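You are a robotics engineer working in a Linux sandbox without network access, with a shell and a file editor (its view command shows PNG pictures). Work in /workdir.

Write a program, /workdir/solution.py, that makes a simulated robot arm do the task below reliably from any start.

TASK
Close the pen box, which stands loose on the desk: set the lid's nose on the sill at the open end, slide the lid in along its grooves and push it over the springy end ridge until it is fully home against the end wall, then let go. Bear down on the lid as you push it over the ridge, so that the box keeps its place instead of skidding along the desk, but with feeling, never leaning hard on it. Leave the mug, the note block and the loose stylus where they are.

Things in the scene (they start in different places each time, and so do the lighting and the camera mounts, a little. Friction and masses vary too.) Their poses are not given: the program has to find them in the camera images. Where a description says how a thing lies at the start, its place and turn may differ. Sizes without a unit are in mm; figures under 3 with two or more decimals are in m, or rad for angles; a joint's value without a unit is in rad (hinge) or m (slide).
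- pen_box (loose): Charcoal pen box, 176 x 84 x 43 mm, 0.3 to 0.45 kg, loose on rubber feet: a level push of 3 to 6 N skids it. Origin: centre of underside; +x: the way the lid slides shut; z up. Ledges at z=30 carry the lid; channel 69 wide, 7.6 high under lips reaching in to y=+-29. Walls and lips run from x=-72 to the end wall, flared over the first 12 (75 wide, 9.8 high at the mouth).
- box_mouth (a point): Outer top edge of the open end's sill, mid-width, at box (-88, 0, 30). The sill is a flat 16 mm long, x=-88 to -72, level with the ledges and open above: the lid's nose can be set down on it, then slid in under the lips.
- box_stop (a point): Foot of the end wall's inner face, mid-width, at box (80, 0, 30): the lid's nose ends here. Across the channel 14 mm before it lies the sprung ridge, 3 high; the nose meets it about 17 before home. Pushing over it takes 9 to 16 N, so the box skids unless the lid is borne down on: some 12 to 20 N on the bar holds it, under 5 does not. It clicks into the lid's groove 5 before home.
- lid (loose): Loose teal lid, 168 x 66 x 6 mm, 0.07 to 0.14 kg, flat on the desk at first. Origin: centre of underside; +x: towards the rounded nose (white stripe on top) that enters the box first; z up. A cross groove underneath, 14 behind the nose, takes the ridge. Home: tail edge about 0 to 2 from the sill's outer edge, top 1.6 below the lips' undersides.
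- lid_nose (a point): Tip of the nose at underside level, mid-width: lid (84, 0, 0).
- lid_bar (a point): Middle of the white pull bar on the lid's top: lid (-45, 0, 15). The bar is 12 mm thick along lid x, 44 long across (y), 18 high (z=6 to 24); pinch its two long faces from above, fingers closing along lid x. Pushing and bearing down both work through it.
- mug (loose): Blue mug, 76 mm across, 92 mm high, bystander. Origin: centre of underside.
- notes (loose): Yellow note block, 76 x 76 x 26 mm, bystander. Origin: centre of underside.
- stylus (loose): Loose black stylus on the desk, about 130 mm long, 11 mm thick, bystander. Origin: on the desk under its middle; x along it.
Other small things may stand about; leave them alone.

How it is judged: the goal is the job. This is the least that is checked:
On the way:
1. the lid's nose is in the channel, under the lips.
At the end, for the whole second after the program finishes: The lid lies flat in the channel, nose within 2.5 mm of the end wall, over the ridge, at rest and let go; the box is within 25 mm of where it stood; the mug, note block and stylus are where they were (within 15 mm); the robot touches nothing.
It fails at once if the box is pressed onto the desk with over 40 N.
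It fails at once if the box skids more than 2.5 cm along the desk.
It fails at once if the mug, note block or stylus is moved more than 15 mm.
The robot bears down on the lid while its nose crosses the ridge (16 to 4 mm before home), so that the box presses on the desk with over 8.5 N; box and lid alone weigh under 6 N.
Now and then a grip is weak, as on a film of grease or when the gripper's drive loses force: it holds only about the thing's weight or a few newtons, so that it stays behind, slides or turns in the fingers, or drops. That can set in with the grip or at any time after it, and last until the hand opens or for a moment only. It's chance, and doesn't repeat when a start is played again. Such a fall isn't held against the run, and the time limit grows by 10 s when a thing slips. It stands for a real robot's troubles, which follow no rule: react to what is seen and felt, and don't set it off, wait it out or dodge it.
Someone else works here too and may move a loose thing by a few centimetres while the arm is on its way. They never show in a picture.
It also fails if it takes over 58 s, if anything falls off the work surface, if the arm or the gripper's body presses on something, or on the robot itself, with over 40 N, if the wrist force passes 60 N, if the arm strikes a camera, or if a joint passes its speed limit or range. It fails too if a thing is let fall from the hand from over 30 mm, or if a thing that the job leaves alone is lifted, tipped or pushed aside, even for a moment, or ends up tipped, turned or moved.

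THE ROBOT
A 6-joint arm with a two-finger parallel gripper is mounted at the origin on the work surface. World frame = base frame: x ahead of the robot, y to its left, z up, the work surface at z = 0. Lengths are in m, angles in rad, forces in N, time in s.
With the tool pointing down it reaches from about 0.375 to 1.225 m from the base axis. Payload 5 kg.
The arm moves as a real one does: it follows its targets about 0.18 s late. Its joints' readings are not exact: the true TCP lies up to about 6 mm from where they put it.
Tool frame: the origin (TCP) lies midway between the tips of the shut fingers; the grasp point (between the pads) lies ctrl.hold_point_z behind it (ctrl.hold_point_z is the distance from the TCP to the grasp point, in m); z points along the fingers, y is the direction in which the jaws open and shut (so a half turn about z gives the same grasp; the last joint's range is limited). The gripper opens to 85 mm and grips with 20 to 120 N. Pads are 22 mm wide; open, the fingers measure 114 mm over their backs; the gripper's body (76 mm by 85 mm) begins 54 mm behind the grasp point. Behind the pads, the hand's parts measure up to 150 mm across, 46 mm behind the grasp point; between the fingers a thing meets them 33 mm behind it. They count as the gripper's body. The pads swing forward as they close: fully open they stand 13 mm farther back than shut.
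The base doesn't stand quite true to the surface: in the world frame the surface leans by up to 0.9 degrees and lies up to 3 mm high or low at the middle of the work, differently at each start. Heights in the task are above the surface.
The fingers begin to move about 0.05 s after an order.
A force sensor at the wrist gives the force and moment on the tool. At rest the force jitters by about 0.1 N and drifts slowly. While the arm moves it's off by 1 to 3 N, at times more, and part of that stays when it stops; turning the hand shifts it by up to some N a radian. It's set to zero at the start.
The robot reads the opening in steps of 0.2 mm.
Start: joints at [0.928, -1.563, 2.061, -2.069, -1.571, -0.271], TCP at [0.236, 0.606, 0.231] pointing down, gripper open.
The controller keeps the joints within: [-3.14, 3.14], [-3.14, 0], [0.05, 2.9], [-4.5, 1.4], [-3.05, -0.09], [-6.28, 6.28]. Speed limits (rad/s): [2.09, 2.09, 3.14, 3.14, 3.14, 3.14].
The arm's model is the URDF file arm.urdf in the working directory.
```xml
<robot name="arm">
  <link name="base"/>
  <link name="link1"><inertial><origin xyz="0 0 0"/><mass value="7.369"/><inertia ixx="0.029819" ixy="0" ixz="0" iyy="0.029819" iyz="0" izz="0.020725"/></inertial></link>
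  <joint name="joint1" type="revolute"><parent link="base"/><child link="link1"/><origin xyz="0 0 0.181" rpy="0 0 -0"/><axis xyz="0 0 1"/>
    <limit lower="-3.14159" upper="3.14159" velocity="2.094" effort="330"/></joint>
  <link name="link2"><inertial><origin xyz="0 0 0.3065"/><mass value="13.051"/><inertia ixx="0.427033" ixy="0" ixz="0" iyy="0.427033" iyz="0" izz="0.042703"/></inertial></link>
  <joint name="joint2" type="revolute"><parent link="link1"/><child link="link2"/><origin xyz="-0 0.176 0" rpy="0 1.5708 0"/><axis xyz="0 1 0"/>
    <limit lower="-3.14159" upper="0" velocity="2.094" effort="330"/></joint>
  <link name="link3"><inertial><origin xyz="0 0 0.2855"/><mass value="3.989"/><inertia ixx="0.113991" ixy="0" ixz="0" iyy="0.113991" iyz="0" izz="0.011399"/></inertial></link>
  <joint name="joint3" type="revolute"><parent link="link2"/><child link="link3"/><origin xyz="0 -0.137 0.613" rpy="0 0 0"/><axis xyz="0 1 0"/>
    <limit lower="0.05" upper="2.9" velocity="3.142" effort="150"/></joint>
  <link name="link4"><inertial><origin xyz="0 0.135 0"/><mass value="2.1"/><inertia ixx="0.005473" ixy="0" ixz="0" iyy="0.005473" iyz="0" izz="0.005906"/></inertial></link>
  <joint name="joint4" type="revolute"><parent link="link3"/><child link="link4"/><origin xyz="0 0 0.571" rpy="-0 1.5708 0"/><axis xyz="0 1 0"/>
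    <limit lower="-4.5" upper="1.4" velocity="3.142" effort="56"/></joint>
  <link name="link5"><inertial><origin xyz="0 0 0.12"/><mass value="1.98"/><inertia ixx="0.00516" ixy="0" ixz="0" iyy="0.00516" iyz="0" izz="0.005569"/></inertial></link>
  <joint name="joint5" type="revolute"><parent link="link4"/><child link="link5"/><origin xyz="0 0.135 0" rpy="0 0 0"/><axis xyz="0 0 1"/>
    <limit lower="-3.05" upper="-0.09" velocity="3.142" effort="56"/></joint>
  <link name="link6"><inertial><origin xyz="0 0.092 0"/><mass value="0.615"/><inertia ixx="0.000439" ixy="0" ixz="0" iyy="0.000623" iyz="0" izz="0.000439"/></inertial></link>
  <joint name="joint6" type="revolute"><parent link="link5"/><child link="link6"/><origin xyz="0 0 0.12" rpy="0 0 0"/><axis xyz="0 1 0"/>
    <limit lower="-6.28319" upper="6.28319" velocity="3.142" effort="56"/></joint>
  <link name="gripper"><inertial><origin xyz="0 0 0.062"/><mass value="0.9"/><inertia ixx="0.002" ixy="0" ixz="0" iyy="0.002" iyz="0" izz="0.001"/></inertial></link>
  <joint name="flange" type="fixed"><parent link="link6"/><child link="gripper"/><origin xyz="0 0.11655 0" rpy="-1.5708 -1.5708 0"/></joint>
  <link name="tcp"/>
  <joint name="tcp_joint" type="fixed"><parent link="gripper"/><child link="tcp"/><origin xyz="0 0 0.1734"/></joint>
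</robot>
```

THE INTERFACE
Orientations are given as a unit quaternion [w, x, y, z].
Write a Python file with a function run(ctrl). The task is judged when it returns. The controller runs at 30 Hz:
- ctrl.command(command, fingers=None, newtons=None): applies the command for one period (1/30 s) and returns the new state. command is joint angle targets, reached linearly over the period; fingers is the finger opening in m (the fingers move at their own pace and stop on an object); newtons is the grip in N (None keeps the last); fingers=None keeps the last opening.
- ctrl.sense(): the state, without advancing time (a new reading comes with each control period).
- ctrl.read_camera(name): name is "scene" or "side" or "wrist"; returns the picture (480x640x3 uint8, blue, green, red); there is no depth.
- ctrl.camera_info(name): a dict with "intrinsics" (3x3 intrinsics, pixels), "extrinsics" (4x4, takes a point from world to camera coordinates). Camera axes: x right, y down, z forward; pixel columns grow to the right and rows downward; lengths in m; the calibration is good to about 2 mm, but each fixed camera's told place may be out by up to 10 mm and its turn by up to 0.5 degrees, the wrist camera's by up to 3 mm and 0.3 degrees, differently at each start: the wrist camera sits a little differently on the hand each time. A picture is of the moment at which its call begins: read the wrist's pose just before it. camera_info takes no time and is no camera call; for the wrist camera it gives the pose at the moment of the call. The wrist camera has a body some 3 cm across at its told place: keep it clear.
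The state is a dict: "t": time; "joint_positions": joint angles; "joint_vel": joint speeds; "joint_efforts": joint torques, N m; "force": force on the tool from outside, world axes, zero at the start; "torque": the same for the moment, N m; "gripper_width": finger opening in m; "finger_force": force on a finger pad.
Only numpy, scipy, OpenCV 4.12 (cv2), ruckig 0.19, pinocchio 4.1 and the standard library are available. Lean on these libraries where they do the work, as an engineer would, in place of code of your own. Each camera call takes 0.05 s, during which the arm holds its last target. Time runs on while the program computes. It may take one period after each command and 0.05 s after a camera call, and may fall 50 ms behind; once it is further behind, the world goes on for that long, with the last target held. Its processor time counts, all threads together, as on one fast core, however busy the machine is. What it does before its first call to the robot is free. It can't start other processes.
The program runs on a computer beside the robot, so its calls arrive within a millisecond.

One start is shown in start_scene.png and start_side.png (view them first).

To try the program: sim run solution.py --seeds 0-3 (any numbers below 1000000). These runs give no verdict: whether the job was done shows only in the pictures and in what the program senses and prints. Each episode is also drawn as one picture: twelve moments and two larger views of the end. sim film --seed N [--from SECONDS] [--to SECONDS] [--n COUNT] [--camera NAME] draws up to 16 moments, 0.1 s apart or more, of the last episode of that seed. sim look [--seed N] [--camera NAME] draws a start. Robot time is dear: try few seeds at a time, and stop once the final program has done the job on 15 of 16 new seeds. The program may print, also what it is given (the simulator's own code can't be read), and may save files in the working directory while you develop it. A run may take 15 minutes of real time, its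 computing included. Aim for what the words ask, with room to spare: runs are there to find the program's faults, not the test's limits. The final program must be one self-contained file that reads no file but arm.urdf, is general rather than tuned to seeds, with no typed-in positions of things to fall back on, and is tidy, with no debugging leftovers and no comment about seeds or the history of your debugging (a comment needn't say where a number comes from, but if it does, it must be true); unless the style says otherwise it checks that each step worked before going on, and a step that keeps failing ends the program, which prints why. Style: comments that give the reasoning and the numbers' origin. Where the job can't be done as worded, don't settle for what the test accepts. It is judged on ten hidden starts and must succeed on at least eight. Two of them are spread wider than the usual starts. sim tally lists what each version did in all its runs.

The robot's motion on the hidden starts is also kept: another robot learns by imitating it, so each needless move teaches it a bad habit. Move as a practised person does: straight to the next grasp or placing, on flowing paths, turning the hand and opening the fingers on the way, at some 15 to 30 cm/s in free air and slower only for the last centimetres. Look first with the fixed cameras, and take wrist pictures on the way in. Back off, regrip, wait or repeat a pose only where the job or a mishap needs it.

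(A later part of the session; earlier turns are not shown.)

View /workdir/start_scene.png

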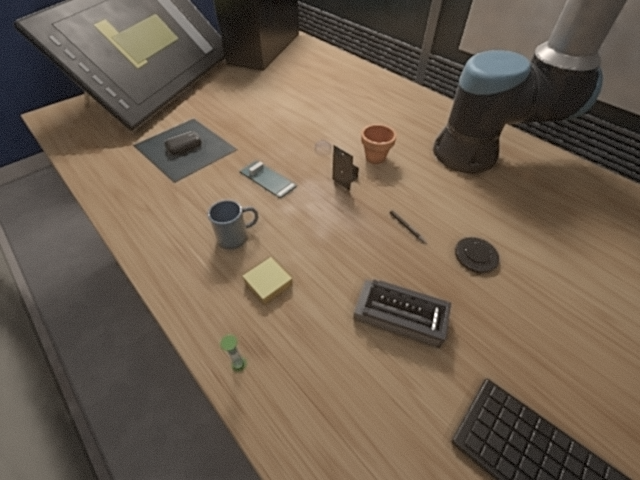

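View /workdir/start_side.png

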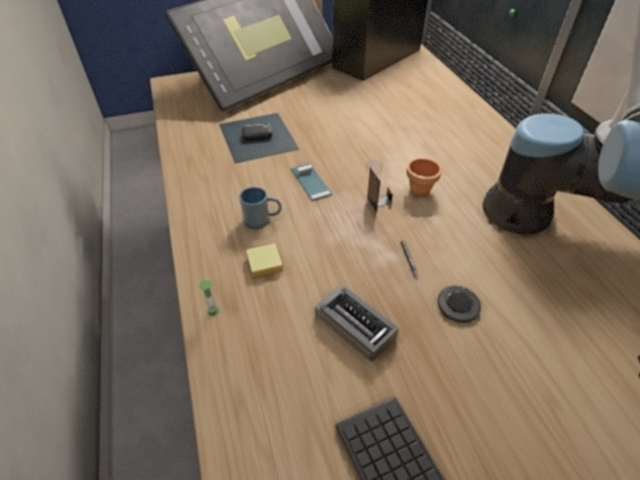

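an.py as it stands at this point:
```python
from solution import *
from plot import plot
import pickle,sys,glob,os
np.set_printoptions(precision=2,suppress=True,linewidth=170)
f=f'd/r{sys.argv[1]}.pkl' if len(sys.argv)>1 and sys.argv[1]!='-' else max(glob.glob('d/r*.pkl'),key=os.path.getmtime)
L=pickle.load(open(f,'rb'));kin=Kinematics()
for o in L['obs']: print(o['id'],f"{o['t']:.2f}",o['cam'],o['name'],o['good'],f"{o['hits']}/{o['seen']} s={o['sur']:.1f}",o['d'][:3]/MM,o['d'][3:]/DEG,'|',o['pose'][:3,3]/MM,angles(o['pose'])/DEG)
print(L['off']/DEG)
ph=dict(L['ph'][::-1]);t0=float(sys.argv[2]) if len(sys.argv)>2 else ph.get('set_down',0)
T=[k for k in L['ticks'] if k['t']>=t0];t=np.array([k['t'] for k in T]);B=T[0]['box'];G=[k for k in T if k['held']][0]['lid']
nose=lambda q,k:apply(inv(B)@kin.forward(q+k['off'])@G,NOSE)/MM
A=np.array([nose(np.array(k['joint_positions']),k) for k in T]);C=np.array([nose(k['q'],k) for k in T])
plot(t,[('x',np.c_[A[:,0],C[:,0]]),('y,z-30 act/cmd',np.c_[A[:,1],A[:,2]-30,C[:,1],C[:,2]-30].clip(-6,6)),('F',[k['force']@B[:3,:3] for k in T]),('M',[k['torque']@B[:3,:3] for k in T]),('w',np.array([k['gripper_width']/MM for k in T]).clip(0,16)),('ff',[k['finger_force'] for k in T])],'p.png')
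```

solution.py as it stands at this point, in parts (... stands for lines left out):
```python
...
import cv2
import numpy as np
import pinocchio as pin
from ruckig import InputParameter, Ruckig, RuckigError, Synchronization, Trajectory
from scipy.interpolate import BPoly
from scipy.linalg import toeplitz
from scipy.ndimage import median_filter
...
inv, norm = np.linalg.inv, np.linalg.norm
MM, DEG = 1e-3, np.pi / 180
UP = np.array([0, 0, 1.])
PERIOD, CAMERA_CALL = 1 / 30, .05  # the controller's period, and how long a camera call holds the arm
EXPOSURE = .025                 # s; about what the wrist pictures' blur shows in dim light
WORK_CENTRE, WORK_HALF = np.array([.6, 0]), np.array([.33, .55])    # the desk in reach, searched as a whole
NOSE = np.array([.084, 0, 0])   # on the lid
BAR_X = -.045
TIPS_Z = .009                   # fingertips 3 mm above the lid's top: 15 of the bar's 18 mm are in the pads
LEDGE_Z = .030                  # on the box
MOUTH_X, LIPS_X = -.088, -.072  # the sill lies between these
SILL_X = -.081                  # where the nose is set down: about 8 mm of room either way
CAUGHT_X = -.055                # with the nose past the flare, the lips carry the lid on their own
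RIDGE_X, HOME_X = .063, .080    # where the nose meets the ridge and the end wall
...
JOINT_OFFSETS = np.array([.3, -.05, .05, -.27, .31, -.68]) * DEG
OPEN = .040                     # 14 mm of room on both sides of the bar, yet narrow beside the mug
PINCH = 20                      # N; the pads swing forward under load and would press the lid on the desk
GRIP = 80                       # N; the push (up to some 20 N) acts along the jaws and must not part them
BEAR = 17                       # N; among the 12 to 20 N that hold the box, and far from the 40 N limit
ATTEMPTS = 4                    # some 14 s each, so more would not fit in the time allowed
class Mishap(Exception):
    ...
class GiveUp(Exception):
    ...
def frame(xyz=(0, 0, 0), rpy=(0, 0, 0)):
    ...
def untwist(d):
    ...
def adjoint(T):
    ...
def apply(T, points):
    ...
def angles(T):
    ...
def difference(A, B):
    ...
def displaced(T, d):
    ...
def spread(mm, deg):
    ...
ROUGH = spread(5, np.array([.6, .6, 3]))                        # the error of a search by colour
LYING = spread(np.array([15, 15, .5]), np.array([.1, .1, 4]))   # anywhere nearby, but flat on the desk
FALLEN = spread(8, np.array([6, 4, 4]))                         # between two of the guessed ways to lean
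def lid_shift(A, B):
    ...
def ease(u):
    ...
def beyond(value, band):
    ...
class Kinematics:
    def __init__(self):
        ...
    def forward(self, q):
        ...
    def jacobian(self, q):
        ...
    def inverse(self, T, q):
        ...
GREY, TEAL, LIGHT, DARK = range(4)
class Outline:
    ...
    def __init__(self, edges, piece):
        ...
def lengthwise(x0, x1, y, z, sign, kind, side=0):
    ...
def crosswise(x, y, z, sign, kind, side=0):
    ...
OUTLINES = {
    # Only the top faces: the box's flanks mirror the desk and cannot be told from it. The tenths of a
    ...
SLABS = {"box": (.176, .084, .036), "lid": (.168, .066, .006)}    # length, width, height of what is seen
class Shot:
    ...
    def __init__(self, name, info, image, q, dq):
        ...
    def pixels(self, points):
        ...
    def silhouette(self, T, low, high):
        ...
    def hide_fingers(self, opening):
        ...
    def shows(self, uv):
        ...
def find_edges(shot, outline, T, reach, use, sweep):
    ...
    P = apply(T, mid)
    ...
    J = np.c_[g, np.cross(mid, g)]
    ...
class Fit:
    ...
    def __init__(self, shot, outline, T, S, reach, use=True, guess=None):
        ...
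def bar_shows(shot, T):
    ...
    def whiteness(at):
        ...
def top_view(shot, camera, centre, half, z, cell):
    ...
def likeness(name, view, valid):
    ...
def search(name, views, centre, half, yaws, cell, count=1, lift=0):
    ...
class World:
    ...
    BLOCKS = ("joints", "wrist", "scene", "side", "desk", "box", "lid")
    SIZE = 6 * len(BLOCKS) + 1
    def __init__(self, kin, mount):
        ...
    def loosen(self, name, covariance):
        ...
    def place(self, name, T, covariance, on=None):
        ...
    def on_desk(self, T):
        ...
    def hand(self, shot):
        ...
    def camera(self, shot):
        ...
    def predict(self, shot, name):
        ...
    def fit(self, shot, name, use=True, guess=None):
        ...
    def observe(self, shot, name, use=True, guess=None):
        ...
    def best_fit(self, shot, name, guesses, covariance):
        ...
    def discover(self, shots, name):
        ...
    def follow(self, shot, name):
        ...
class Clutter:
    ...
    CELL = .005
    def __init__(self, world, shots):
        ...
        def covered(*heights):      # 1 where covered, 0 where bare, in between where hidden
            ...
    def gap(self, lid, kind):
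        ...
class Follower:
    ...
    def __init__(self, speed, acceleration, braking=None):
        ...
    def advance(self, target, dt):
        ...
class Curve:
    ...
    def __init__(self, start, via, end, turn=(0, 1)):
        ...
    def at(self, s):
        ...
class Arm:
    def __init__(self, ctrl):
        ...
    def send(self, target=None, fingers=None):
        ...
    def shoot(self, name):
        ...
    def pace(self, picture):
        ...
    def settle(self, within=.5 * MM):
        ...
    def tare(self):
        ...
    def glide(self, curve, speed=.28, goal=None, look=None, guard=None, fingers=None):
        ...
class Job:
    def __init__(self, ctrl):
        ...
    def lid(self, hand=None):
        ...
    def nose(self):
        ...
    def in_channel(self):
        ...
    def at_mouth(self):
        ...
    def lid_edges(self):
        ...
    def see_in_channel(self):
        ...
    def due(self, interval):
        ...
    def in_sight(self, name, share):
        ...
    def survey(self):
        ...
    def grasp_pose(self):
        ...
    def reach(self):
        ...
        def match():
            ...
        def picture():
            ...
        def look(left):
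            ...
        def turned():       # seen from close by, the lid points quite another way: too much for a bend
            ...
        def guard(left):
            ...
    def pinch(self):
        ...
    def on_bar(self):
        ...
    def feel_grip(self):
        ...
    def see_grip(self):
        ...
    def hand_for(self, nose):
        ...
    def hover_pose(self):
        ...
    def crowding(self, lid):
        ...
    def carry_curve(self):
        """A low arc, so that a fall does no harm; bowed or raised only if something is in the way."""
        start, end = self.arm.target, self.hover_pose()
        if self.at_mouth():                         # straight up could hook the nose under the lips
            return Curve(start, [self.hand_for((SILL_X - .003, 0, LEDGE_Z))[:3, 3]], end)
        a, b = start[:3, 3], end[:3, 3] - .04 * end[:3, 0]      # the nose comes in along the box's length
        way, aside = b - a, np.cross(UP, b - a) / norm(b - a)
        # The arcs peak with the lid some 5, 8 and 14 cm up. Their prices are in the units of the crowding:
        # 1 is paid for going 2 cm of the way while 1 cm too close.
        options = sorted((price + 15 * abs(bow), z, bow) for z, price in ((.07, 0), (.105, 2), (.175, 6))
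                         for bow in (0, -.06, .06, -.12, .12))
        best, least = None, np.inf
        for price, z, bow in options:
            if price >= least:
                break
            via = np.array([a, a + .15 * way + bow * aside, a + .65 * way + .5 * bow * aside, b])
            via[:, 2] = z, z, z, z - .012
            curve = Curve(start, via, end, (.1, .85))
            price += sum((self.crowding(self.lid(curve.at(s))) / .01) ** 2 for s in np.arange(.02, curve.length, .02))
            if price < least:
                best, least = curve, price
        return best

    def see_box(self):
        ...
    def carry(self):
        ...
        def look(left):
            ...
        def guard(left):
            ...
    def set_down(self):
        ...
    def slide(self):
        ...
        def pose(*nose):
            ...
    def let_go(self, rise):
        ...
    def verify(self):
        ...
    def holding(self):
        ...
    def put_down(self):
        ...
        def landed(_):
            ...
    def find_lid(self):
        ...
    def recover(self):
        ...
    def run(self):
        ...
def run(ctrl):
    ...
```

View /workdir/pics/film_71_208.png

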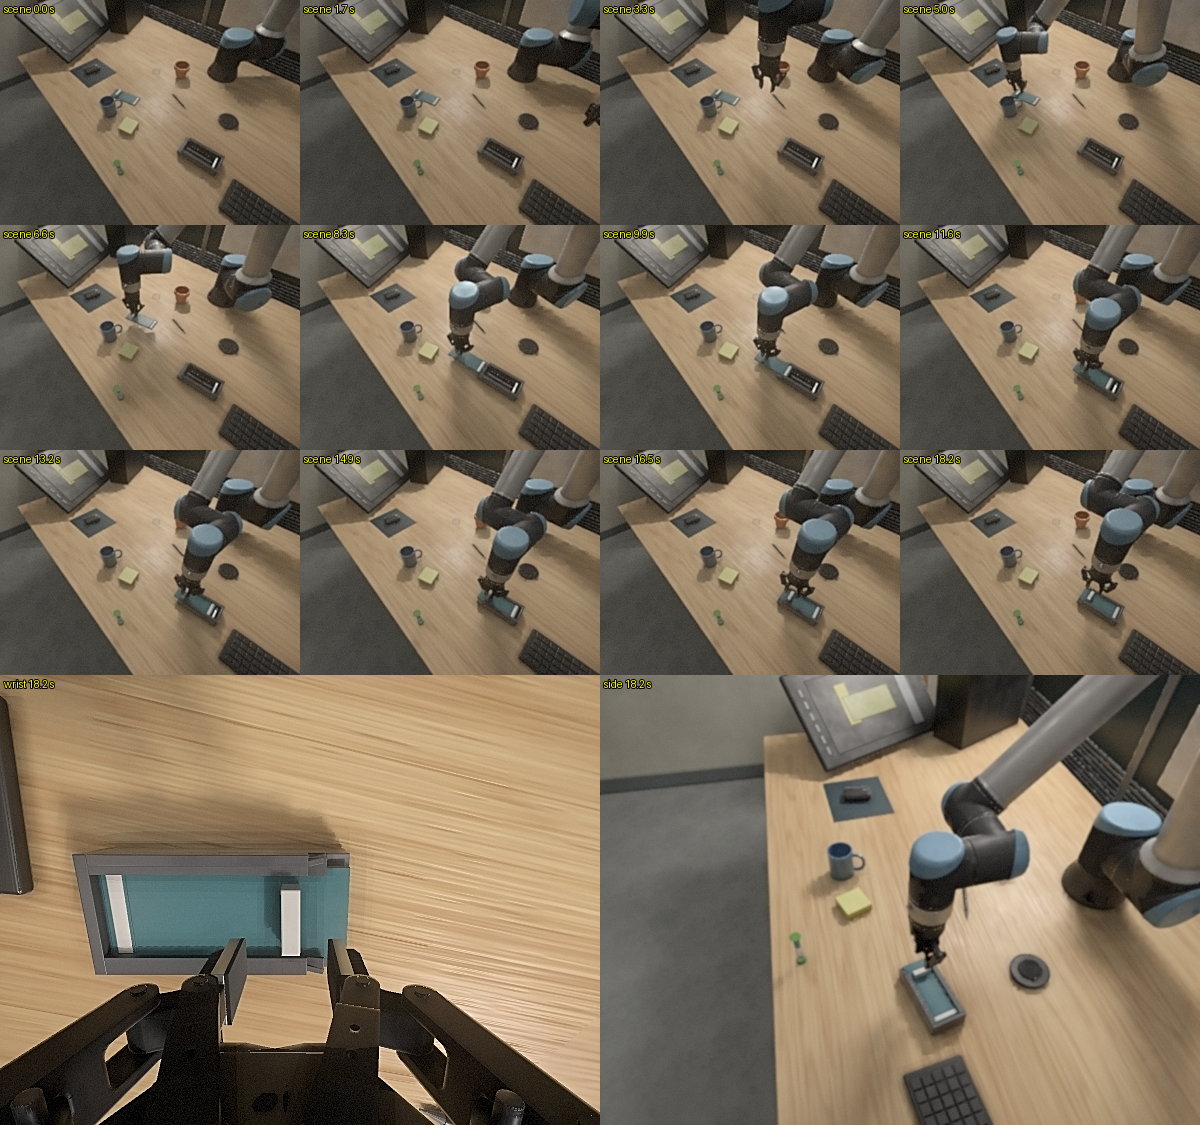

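```bash
cd /workdir && awk 'length>120' solution.py; sim run solution.py --seeds 300-307; sim tally | tail -1
```

```text
        like = (np.abs(red / np.median(red[valid]) - 1) > .45) | (total < .62 * cv2.medianBlur(np.uint8(total / 4), 61) * 4)
seed 300: ran (15.42 s, 0.15 s of it while the program computed)
  peaks (forces smoothed over 0.04 s; joint_speed as a share of its limit): {'wrist_N': 21.2, 'joint_speed': 0.3}; upsets: ['lid was moved 15 mm at 3.4 s']
  printed:
    Closed: the nose is seen -0.4 mm from the end wall.
seed 301: ran (15.73 s, 0.13 s of it while the program computed)
  peaks (forces smoothed over 0.04 s; joint_speed as a share of its limit): {'wrist_N': 23.45, 'joint_speed': 0.34}; upsets: ['lid was moved 23 mm at 3.3 s']
  printed:
    Closed: the nose is seen -0.5 mm from the end wall.
seed 302: ran (16.63 s, 0.13 s of it while the program computed)
  peaks (forces smoothed over 0.04 s; joint_speed as a share of its limit): {'wrist_N': 23.36, 'joint_speed': 0.29}; upsets: ['lid was moved 35 mm at 3.8 s']
  printed:
    Closed: the nose is seen -0.7 mm from the end wall.
seed 303: ran (16.23 s, 0.13 s of it while the program computed)
  peaks (forces smoothed over 0.04 s; joint_speed as a share of its limit): {'wrist_N': 23.23, 'joint_speed': 0.34}
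  printed:
    Closed: the nose is seen -0.4 mm from the end wall.
seed 304: ran (16.07 s, 0.12 s of it while the program computed)
  peaks (forces smoothed over 0.04 s; joint_speed as a share of its limit): {'wrist_N': 21.94, 'joint_speed': 0.34}
  printed:
    Closed: the nose is seen -0.2 mm from the end wall.
seed 305: ran (25.67 s, 0.16 s of it while the program computed)
  peaks (forces smoothed over 0.04 s; joint_speed as a share of its limit): {'wrist_N': 21.67, 'joint_speed': 0.29}; upsets: ['lid was moved 32 mm at 3.4 s']
  printed:
    At 6.1 s the grip has lost its force.
    At 10.2 s the grip has lost its force.
    Closed: the nose is seen -0.5 mm from the end wall.
seed 306: ran (19.44 s, 0.24 s of it while the program computed)
  peaks (forces smoothed over 0.04 s; joint_speed as a share of its limit): {'wrist_N': 22.59, 'joint_speed': 0.33}; upsets: ['lid was moved 31 mm at 3.5 s']
  printed:
    Closed: the nose is seen -0.8 mm from the end wall.
seed 307: ran (16.41 s, 0.12 s of it while the program computed)
  peaks (forces smoothed over 0.04 s; joint_speed as a share of its limit): {'wrist_N': 21.47, 'joint_speed': 0.32}
  printed:
    Closed: the nose is seen -0.6 mm from the end wall.
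seed 300 drawn, picture: /workdir/pics/film_79_300.png
seed 301 drawn, picture: /workdir/pics/film_79_301.png
seed 302 drawn, picture: /workdir/pics/film_79_302.png
seed 303 drawn, picture: /workdir/pics/film_79_303.png
seed 304 drawn, picture: /workdir/pics/film_79_304.png
seed 305 drawn, picture: /workdir/pics/film_79_305.png
seed 306 drawn, picture: /workdir/pics/film_79_306.png
seed 307 drawn, picture: /workdir/pics/film_79_307.png
8 run
version 10, solution.py as it stands: 10 runs, on seeds 208-209,300-307; peak wrist force 26 N, highest fall 24 mm, largest shift of a thing to be left alone 0 mm
```

```bash
cd /workdir && sim film --seed 305 --from 4.8 --to 13.8 --n 16 --camera side; sim film --seed 306 --from 3 --to 12 --n 16 --camera side
```

```text
picture: /workdir/pics/part_3_305.png
picture: /workdir/pics/part_4_306.png
```

View /workdir/pics/part_3_305.png

View /workdir/pics/part_4_306.png

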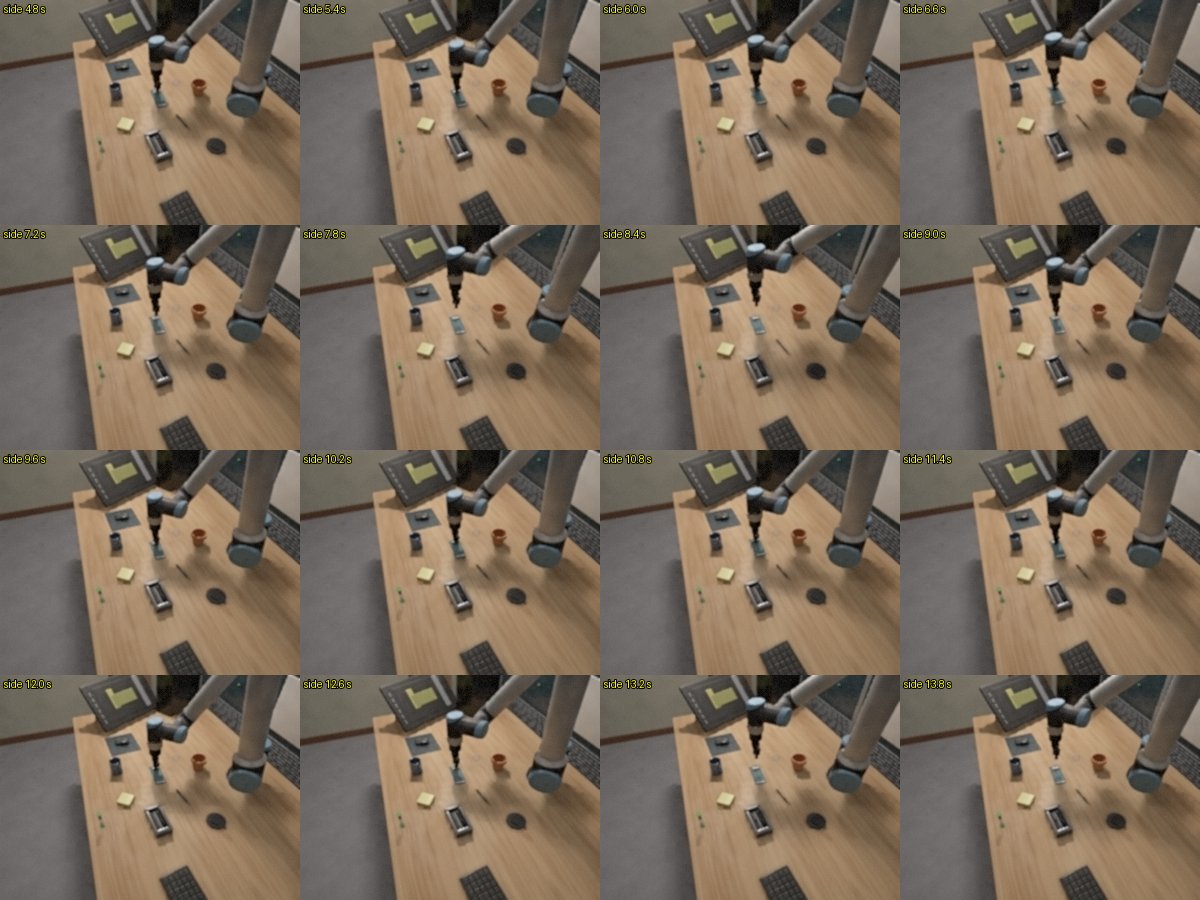

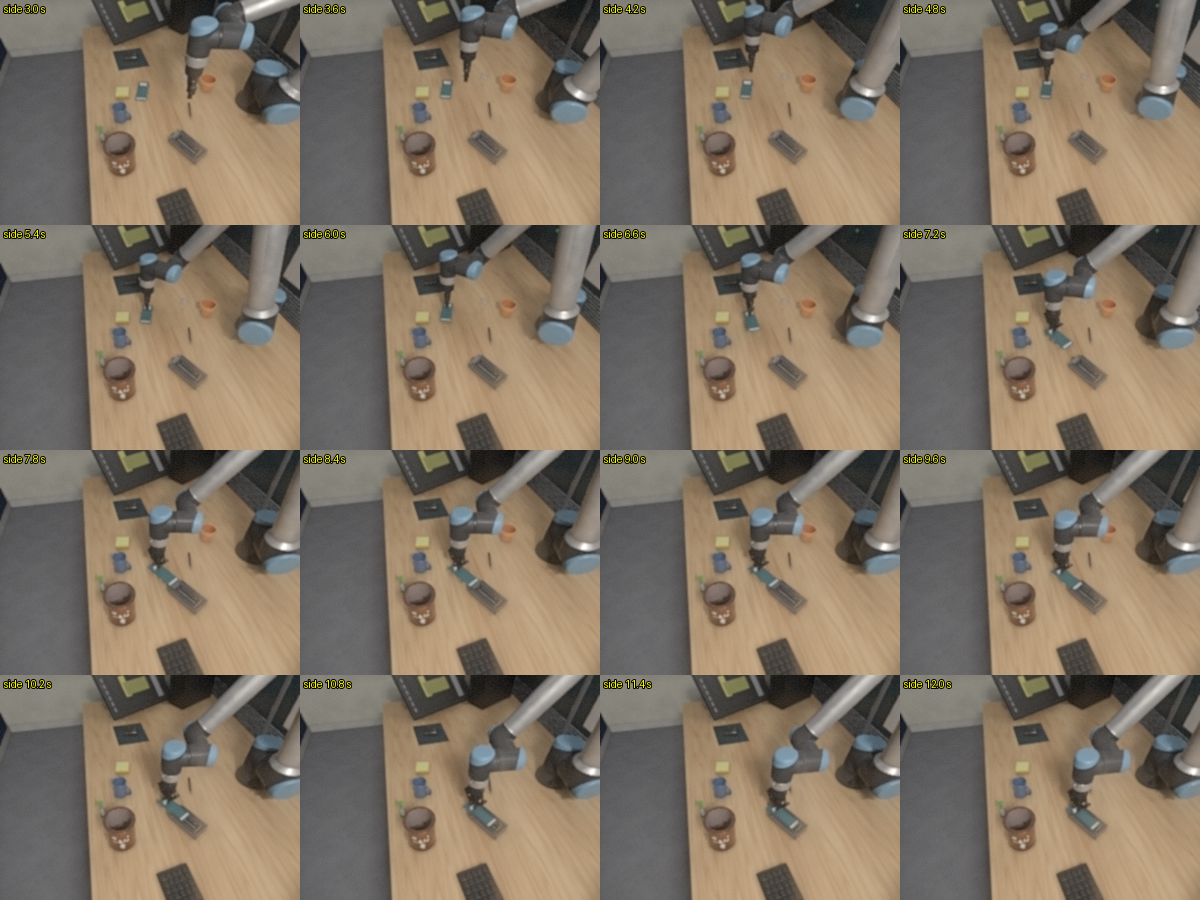

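```bash
cd /workdir && sim run dev.py --seeds 306 | head -8; python3 an.py - | cut -c1-150 | tail -32
```

View /workdir/p.png

```text
seed 306: ran (16.05 s, 0.13 s of it while the program computed)
  peaks (forces smoothed over 0.04 s; joint_speed as a share of its limit): {'wrist_N': 23.23, 'joint_speed': 0.33}; upsets: ['lid was moved 31 mm at 3.4 s']
  printed:
    Closed: the nose is seen -0.3 mm from the end wall.
    906553 survey@0.0 reach@0.0 pinch@4.98 carry@5.38 set_down@7.7 slide@8.5 let_go@13.63 verify@14.7
seed 306 drawn, picture: /workdir/pics/film_80_306.png
1 run
0 0.00 wrist pads True 20/20 s=1.6 [-1.68  0.58 -0.62] [ 0.04  0.17 -0.13] | [-1.55 -0.37 -0.73] [ 0.01 -0.07 -0.15]
1 0.00 scene box True 62/62 s=0.2 [ 1.47 -1.76 -3.2 ] [ 0.42 -0.02  0.01] | [482.67 207.88  -0.12] [  0.04   0.01 119.21]
2 0.00 side box True 52/62 s=0.9 [-1.7   5.53  5.5 ] [ 0.38 -0.68 -0.31] | [480.8  205.71   0.4 ] [  0.08  -0.09 118.99]
1 0.00 scene lid True 34/36 s=0.7 [ 1.44 -0.99  3.22] [ 0.12 -1.29  0.1 ] | [ 608.79 -241.3    -0.49] [ 0.12 -0.11 71.44]
2 0.00 side lid True 33/36 s=0.3 [6.35 1.33 5.74] [-0.26 -0.64 -0.05] | [ 608.56 -241.24   -0.63] [ 0.1  -0.16 71.41]
3 1.52 scene box True 62/62 s=0.1 [ 0.3   1.87 -3.56] [0.25 0.08 0.01] | [481.18 205.91   0.77] [ -0.02  -0.17 118.98]
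4 1.63 wrist box True 42/59 s=4.8 [ 3.93 -8.65  4.55] [ 0.07 -1.25 -0.5 ] | [485.78 211.49   2.95] [ -0.03  -0.6  118.58]
5 2.02 wrist box True 48/62 s=9.8 [ 4.51 -0.02  1.5 ] [ 0.19 -0.43  0.19] | [486.12 215.2    6.22] [ -0.06  -0.98 118.51]
6 2.40 wrist box True 47/62 s=0.4 [-0.07 -0.25 -0.95] [-0.49  0.12  0.05] | [486.39 215.24   6.01] [ -0.13  -0.94 118.55]
7 2.75 wrist box True 56/62 s=1.0 [-0.39  0.17 -0.92] [-0.19  0.32  0.  ] | [485.95 215.17   5.3 ] [ -0.14  -0.85 118.55]
8 3.47 scene lid True 34/36 s=0.5 [ 3.3  -0.43  5.8 ] [-0.04 -0.99 -0.27] | [ 581.78 -244.61   -1.76] [ 0.51 -0.7  71.15]
9 3.58 wrist lid True 36/36 s=4.0 [-2.58  0.88  4.96] [-0.69 -0.2  -0.04] | [ 579.11 -246.95   -0.72] [ 0.38 -0.59 71.16]
10 3.93 wrist lid True 35/36 s=9.3 [-0.59 -0.92  4.46] [0.46 0.17 0.03] | [ 578.66 -247.64   -0.5 ] [ 0.4  -0.49 71.16]
11 4.28 wrist lid True 30/36 s=9.8 [ 1.74  1.29 -3.87] [-0.31  0.02 -0.04] | [ 578.53 -245.79   -0.58] [ 0.39 -0.56 71.06]
12 4.67 wrist lid True 25/25 s=2.0 [ 0.1   0.38 -1.44] [ 0.    0.2  -0.02] | [ 578.34 -245.61   -1.11] [ 0.46 -0.57 71.04]
13 5.72 wrist lid True 24/25 s=2.5 [ 0.13  0.09 -1.42] [-0.41  0.21 -0.03] | [ 45.04   0.05 -10.18] [-0.13  0.08 -0.03]
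14 6.10 wrist lid True 22/25 s=1.5 [ 0.19  0.24 -0.58] [-0.28  0.07  0.04] | [ 45.11   0.14 -10.4 ] [-0.21  0.1  -0.  ]
15 6.35 scene box True 62/62 s=0.2 [ 0.31  3.56 -5.23] [ 0.26  0.24 -0.  ] | [483.71 216.69   4.96] [ -0.09  -0.77 118.65]
16 6.73 wrist lid True 22/25 s=0.6 [-0.05 -0.07 -0.17] [0.08 0.06 0.  ] | [ 45.09   0.08 -10.49] [-0.19  0.1  -0.  ]
17 7.08 scene box True 62/62 s=0.2 [ 0.28  2.88 -4.4 ] [0.25 0.36 0.02] | [483.7  216.72   4.94] [ -0.08  -0.76 118.66]
18 7.70 scene box True 61/62 s=0.4 [-0.83 -0.68  0.31] [-0.34  0.32  0.09] | [483.67 216.76   4.91] [ -0.1   -0.76 118.67]
19 7.70 wrist lid True 21/25 s=3.1 [ 0.29  0.03 -0.62] [ 0.4  -0.07  0.01] | [ 45.17   0.   -10.7 ] [-0.1   0.09  0.01]
20 9.53 wrist lid True 17/19 s=2.0 [ 0.3   0.03 -0.27] [ 0.24 -0.1  -0.01] | [ 45.25  -0.04 -10.76] [-0.04  0.07  0.  ]
21 10.25 wrist lid True 14/15 s=1.1 [ 0.21  0.04 -0.21] [ 0.16 -0.09  0.01] | [ 45.3   -0.06 -10.79] [-0.    0.06  0.01]
22 14.70 wrist box True 23/23 s=1.2 [-0.55  0.87 -0.99] [0.26 0.03 0.26] | [483.68 215.92   4.75] [ -0.06  -0.72 118.92]
22 14.70 wrist lid True 10/10 s=0.2 [ 0.41  0.07 -0.42] [ 0.08  0.03 -0.05] | [485.96 212.58  34.62] [ -0.04  -0.7  118.61]
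[ 0.26  0.09  0.14 -0.26  0.35 -0.69]
```

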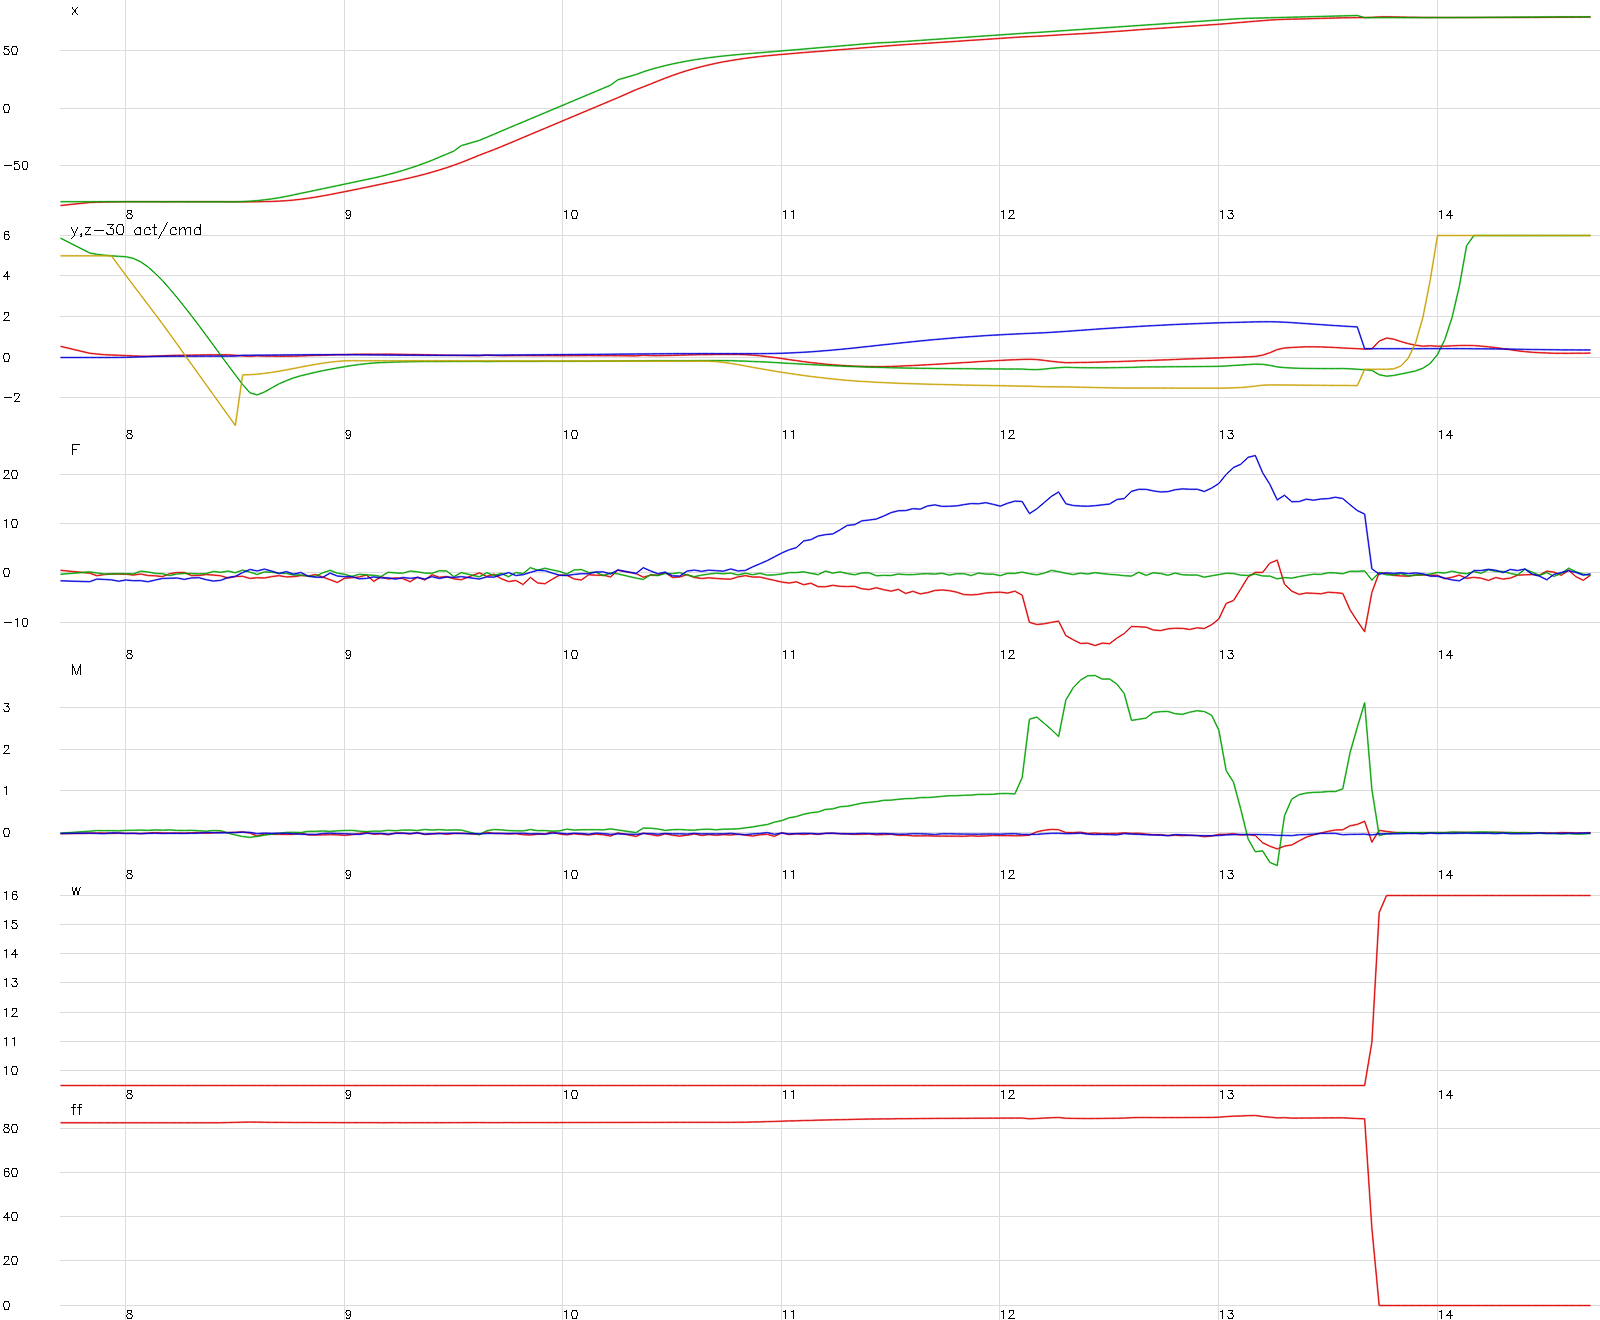

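```bash
cd /workdir && cp solution.py sol_v10.py && cat > e.py <<'E'
exec(open('edlib.py').read())
rep('''        like = (np.abs(red / np.median(red[valid]) - 1) > .45) | (total < .62 * cv2.medianBlur(np.uint8(total / 4), 61) * 4)
''','''        like = ((np.abs(red / np.median(red[valid]) - 1) > .45)                         # another hue than the desk's
                | (total < .62 * cv2.medianBlur(np.uint8(total / 4), 61) * 4))          # or darker than a shadow
''')
rep("# or darker than a shadow","# or much darker than it")
rep("some 5, 8 and 14 cm up","some 6, 9 and 15 cm up")
save()
import ast;print('same code:',ast.dump(ast.parse(s))==ast.dump(ast.parse(open('sol_v10.py').read())))
E
python3 e.py; awk 'length>120' solution.py; sim run solution.py --seeds 308-315; sim tally | tail -2
```

```text
same code: True
seed 308: ran (15.65 s, 0.17 s of it while the program computed)
  peaks (forces smoothed over 0.04 s; joint_speed as a share of its limit): {'wrist_N': 25.14, 'joint_speed': 0.31}; upsets: ['lid was moved 21 mm at 3.5 s']
  printed:
    Closed: the nose is seen -0.4 mm from the end wall.
seed 309: ran (15.57 s, 0.16 s of it while the program computed)
  peaks (forces smoothed over 0.04 s; joint_speed as a share of its limit): {'wrist_N': 22.65, 'joint_speed': 0.34}
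  printed:
    Closed: the nose is seen -0.5 mm from the end wall.
seed 310: ran (19.85 s, 0.18 s of it while the program computed)
  peaks (forces smoothed over 0.04 s; joint_speed as a share of its limit): {'wrist_N': 22.65, 'joint_speed': 0.33}
  printed:
    At 5.8 s the grip has lost its force.
    Closed: the nose is seen -0.2 mm from the end wall.
seed 311: ran (15.99 s, 0.28 s of it while the program computed)
  peaks (forces smoothed over 0.04 s; joint_speed as a share of its limit): {'wrist_N': 22.15, 'joint_speed': 0.33}
  printed:
    Closed: the nose is seen -0.2 mm from the end wall.
seed 312: ran (16.16 s, 0.09 s of it while the program computed)
  peaks (forces smoothed over 0.04 s; joint_speed as a share of its limit): {'wrist_N': 25.4, 'joint_speed': 0.37}; upsets: ['lid was moved 31 mm at 3.8 s']
  printed:
    Closed: the nose is seen -0.3 mm from the end wall.
seed 313: ran (15.57 s, 0.15 s of it while the program computed)
  peaks (forces smoothed over 0.04 s; joint_speed as a share of its limit): {'wrist_N': 22.7, 'joint_speed': 0.35}; upsets: ['lid was moved 16 mm at 3.3 s']
  printed:
    Closed: the nose is seen -0.6 mm from the end wall.
seed 314: ran (16.16 s, 0.09 s of it while the program computed)
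  peaks (forces smoothed over 0.04 s; joint_speed as a share of its limit): {'wrist_N': 21.33, 'joint_speed': 0.34}; upsets: ['lid was moved 18 mm at 3.7 s']
  printed:
    Closed: the nose is seen -1.1 mm from the end wall.
seed 315: ran (15.39 s, 0.12 s of it while the program computed)
  peaks (forces smoothed over 0.04 s; joint_speed as a share of its limit): {'wrist_N': 23.55, 'joint_speed': 0.35}
  printed:
    Closed: the nose is seen -0.2 mm from the end wall.
seed 308 drawn, picture: /workdir/pics/film_88_308.png
seed 309 drawn, picture: /workdir/pics/film_88_309.png
seed 310 drawn, picture: /workdir/pics/film_88_310.png
seed 311 drawn, picture: /workdir/pics/film_88_311.png
seed 312 drawn, picture: /workdir/pics/film_88_312.png
seed 313 drawn, picture: /workdir/pics/film_88_313.png
seed 314 drawn, picture: /workdir/pics/film_88_314.png
seed 315 drawn, picture: /workdir/pics/film_88_315.png
8 run
version 10, solution.py: 10 runs, on seeds 208-209,300-307; peak wrist force 26 N, highest fall 24 mm, largest shift of a thing to be left alone 0 mm
version 11, solution.py as it stands: 8 runs, on seeds 308-315; peak wrist force 25 N, highest fall 0 mm, largest shift of a thing to be left alone 0 mm
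```

```bash
cd /workdir && python3 - <<'E'
import cv2,numpy as np
W=[];O=[]
for s in range(300,316):
    f=cv2.imread(f'pics/film_{79 if s<308 else 88}_{s}.png')
    w=cv2.resize(f[675+60:675+360,0:450],(450,300));cv2.putText(w,str(s),(5,25),0,.8,(255,255,255),2);W.append(w)
    a=cv2.cvtColor(f[0:225,0:300],6);b=cv2.cvtColor(f[450:675,900:1200],6)
    o=cv2.resize(np.dstack([b,b,a])[55:205,60:285],(450,300),interpolation=cv2.INTER_CUBIC);cv2.putText(o,str(s),(5,25),0,.8,(0,255,255),2);O.append(o)
g=lambda I:np.vstack([np.hstack(I[i:i+4]) for i in range(0,16,4)])
cv2.imwrite('m.png',g(W));cv2.imwrite('p.png',g(O))
E
grep -n -i -E "seed|debug|pickle|open\(" solution.py; ls hook.py 2>&1
```

View /workdir/m.png

View /workdir/p.png

```text
ls: cannot access 'hook.py': No such file or directory
```

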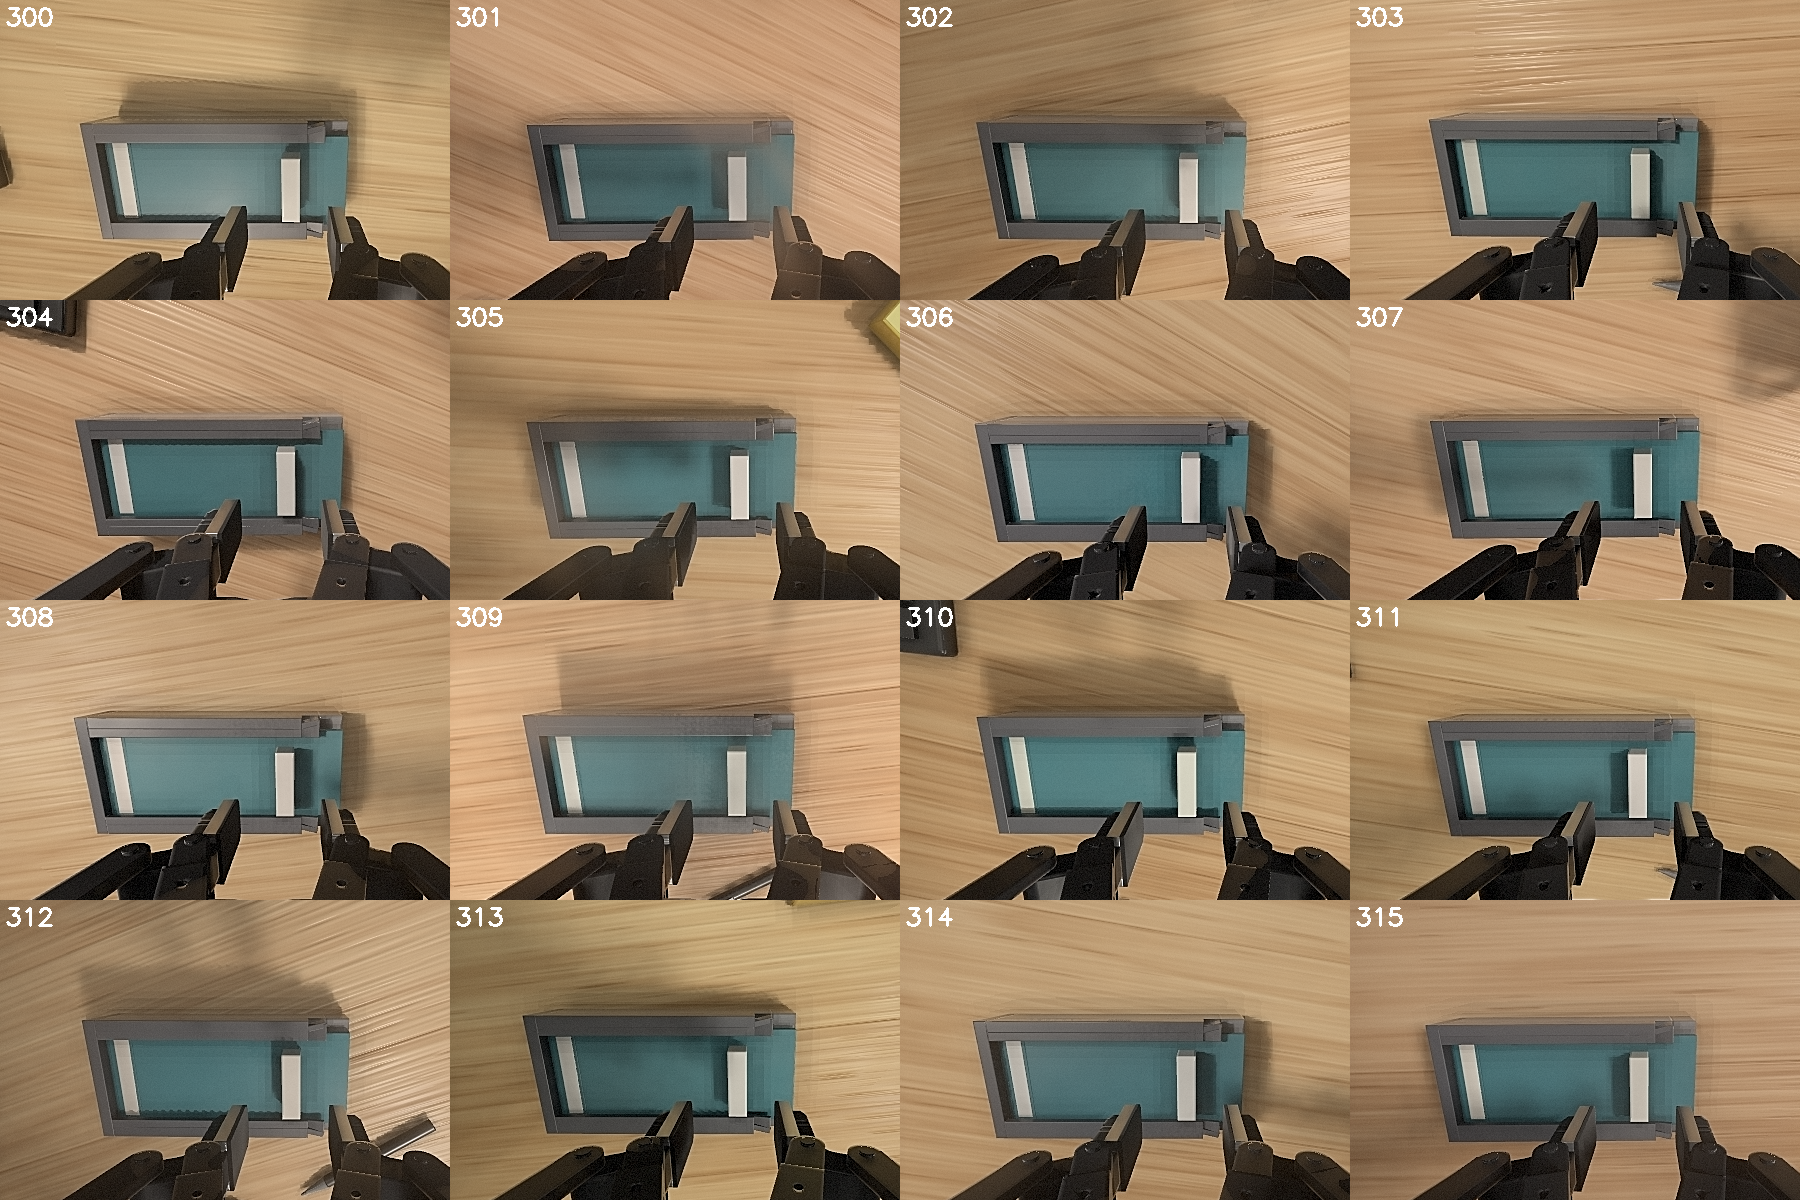

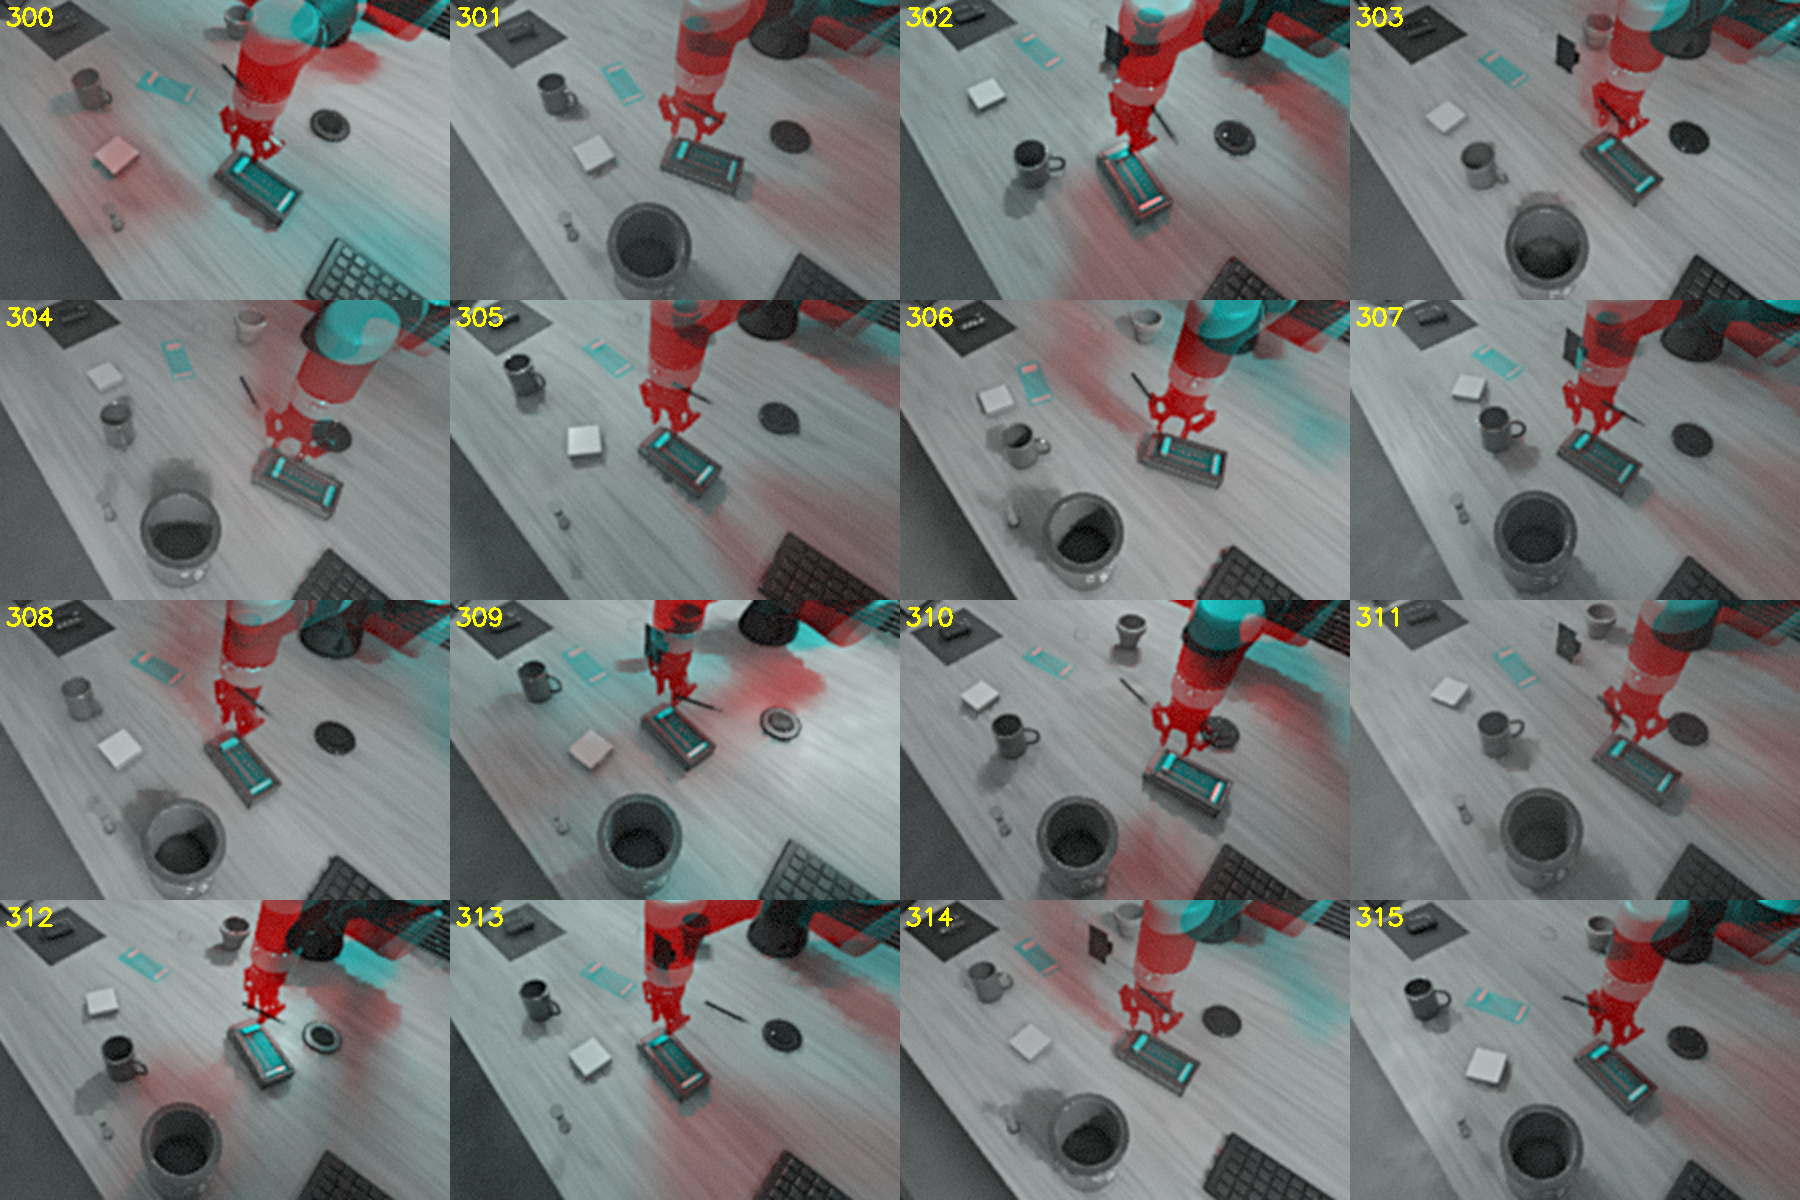

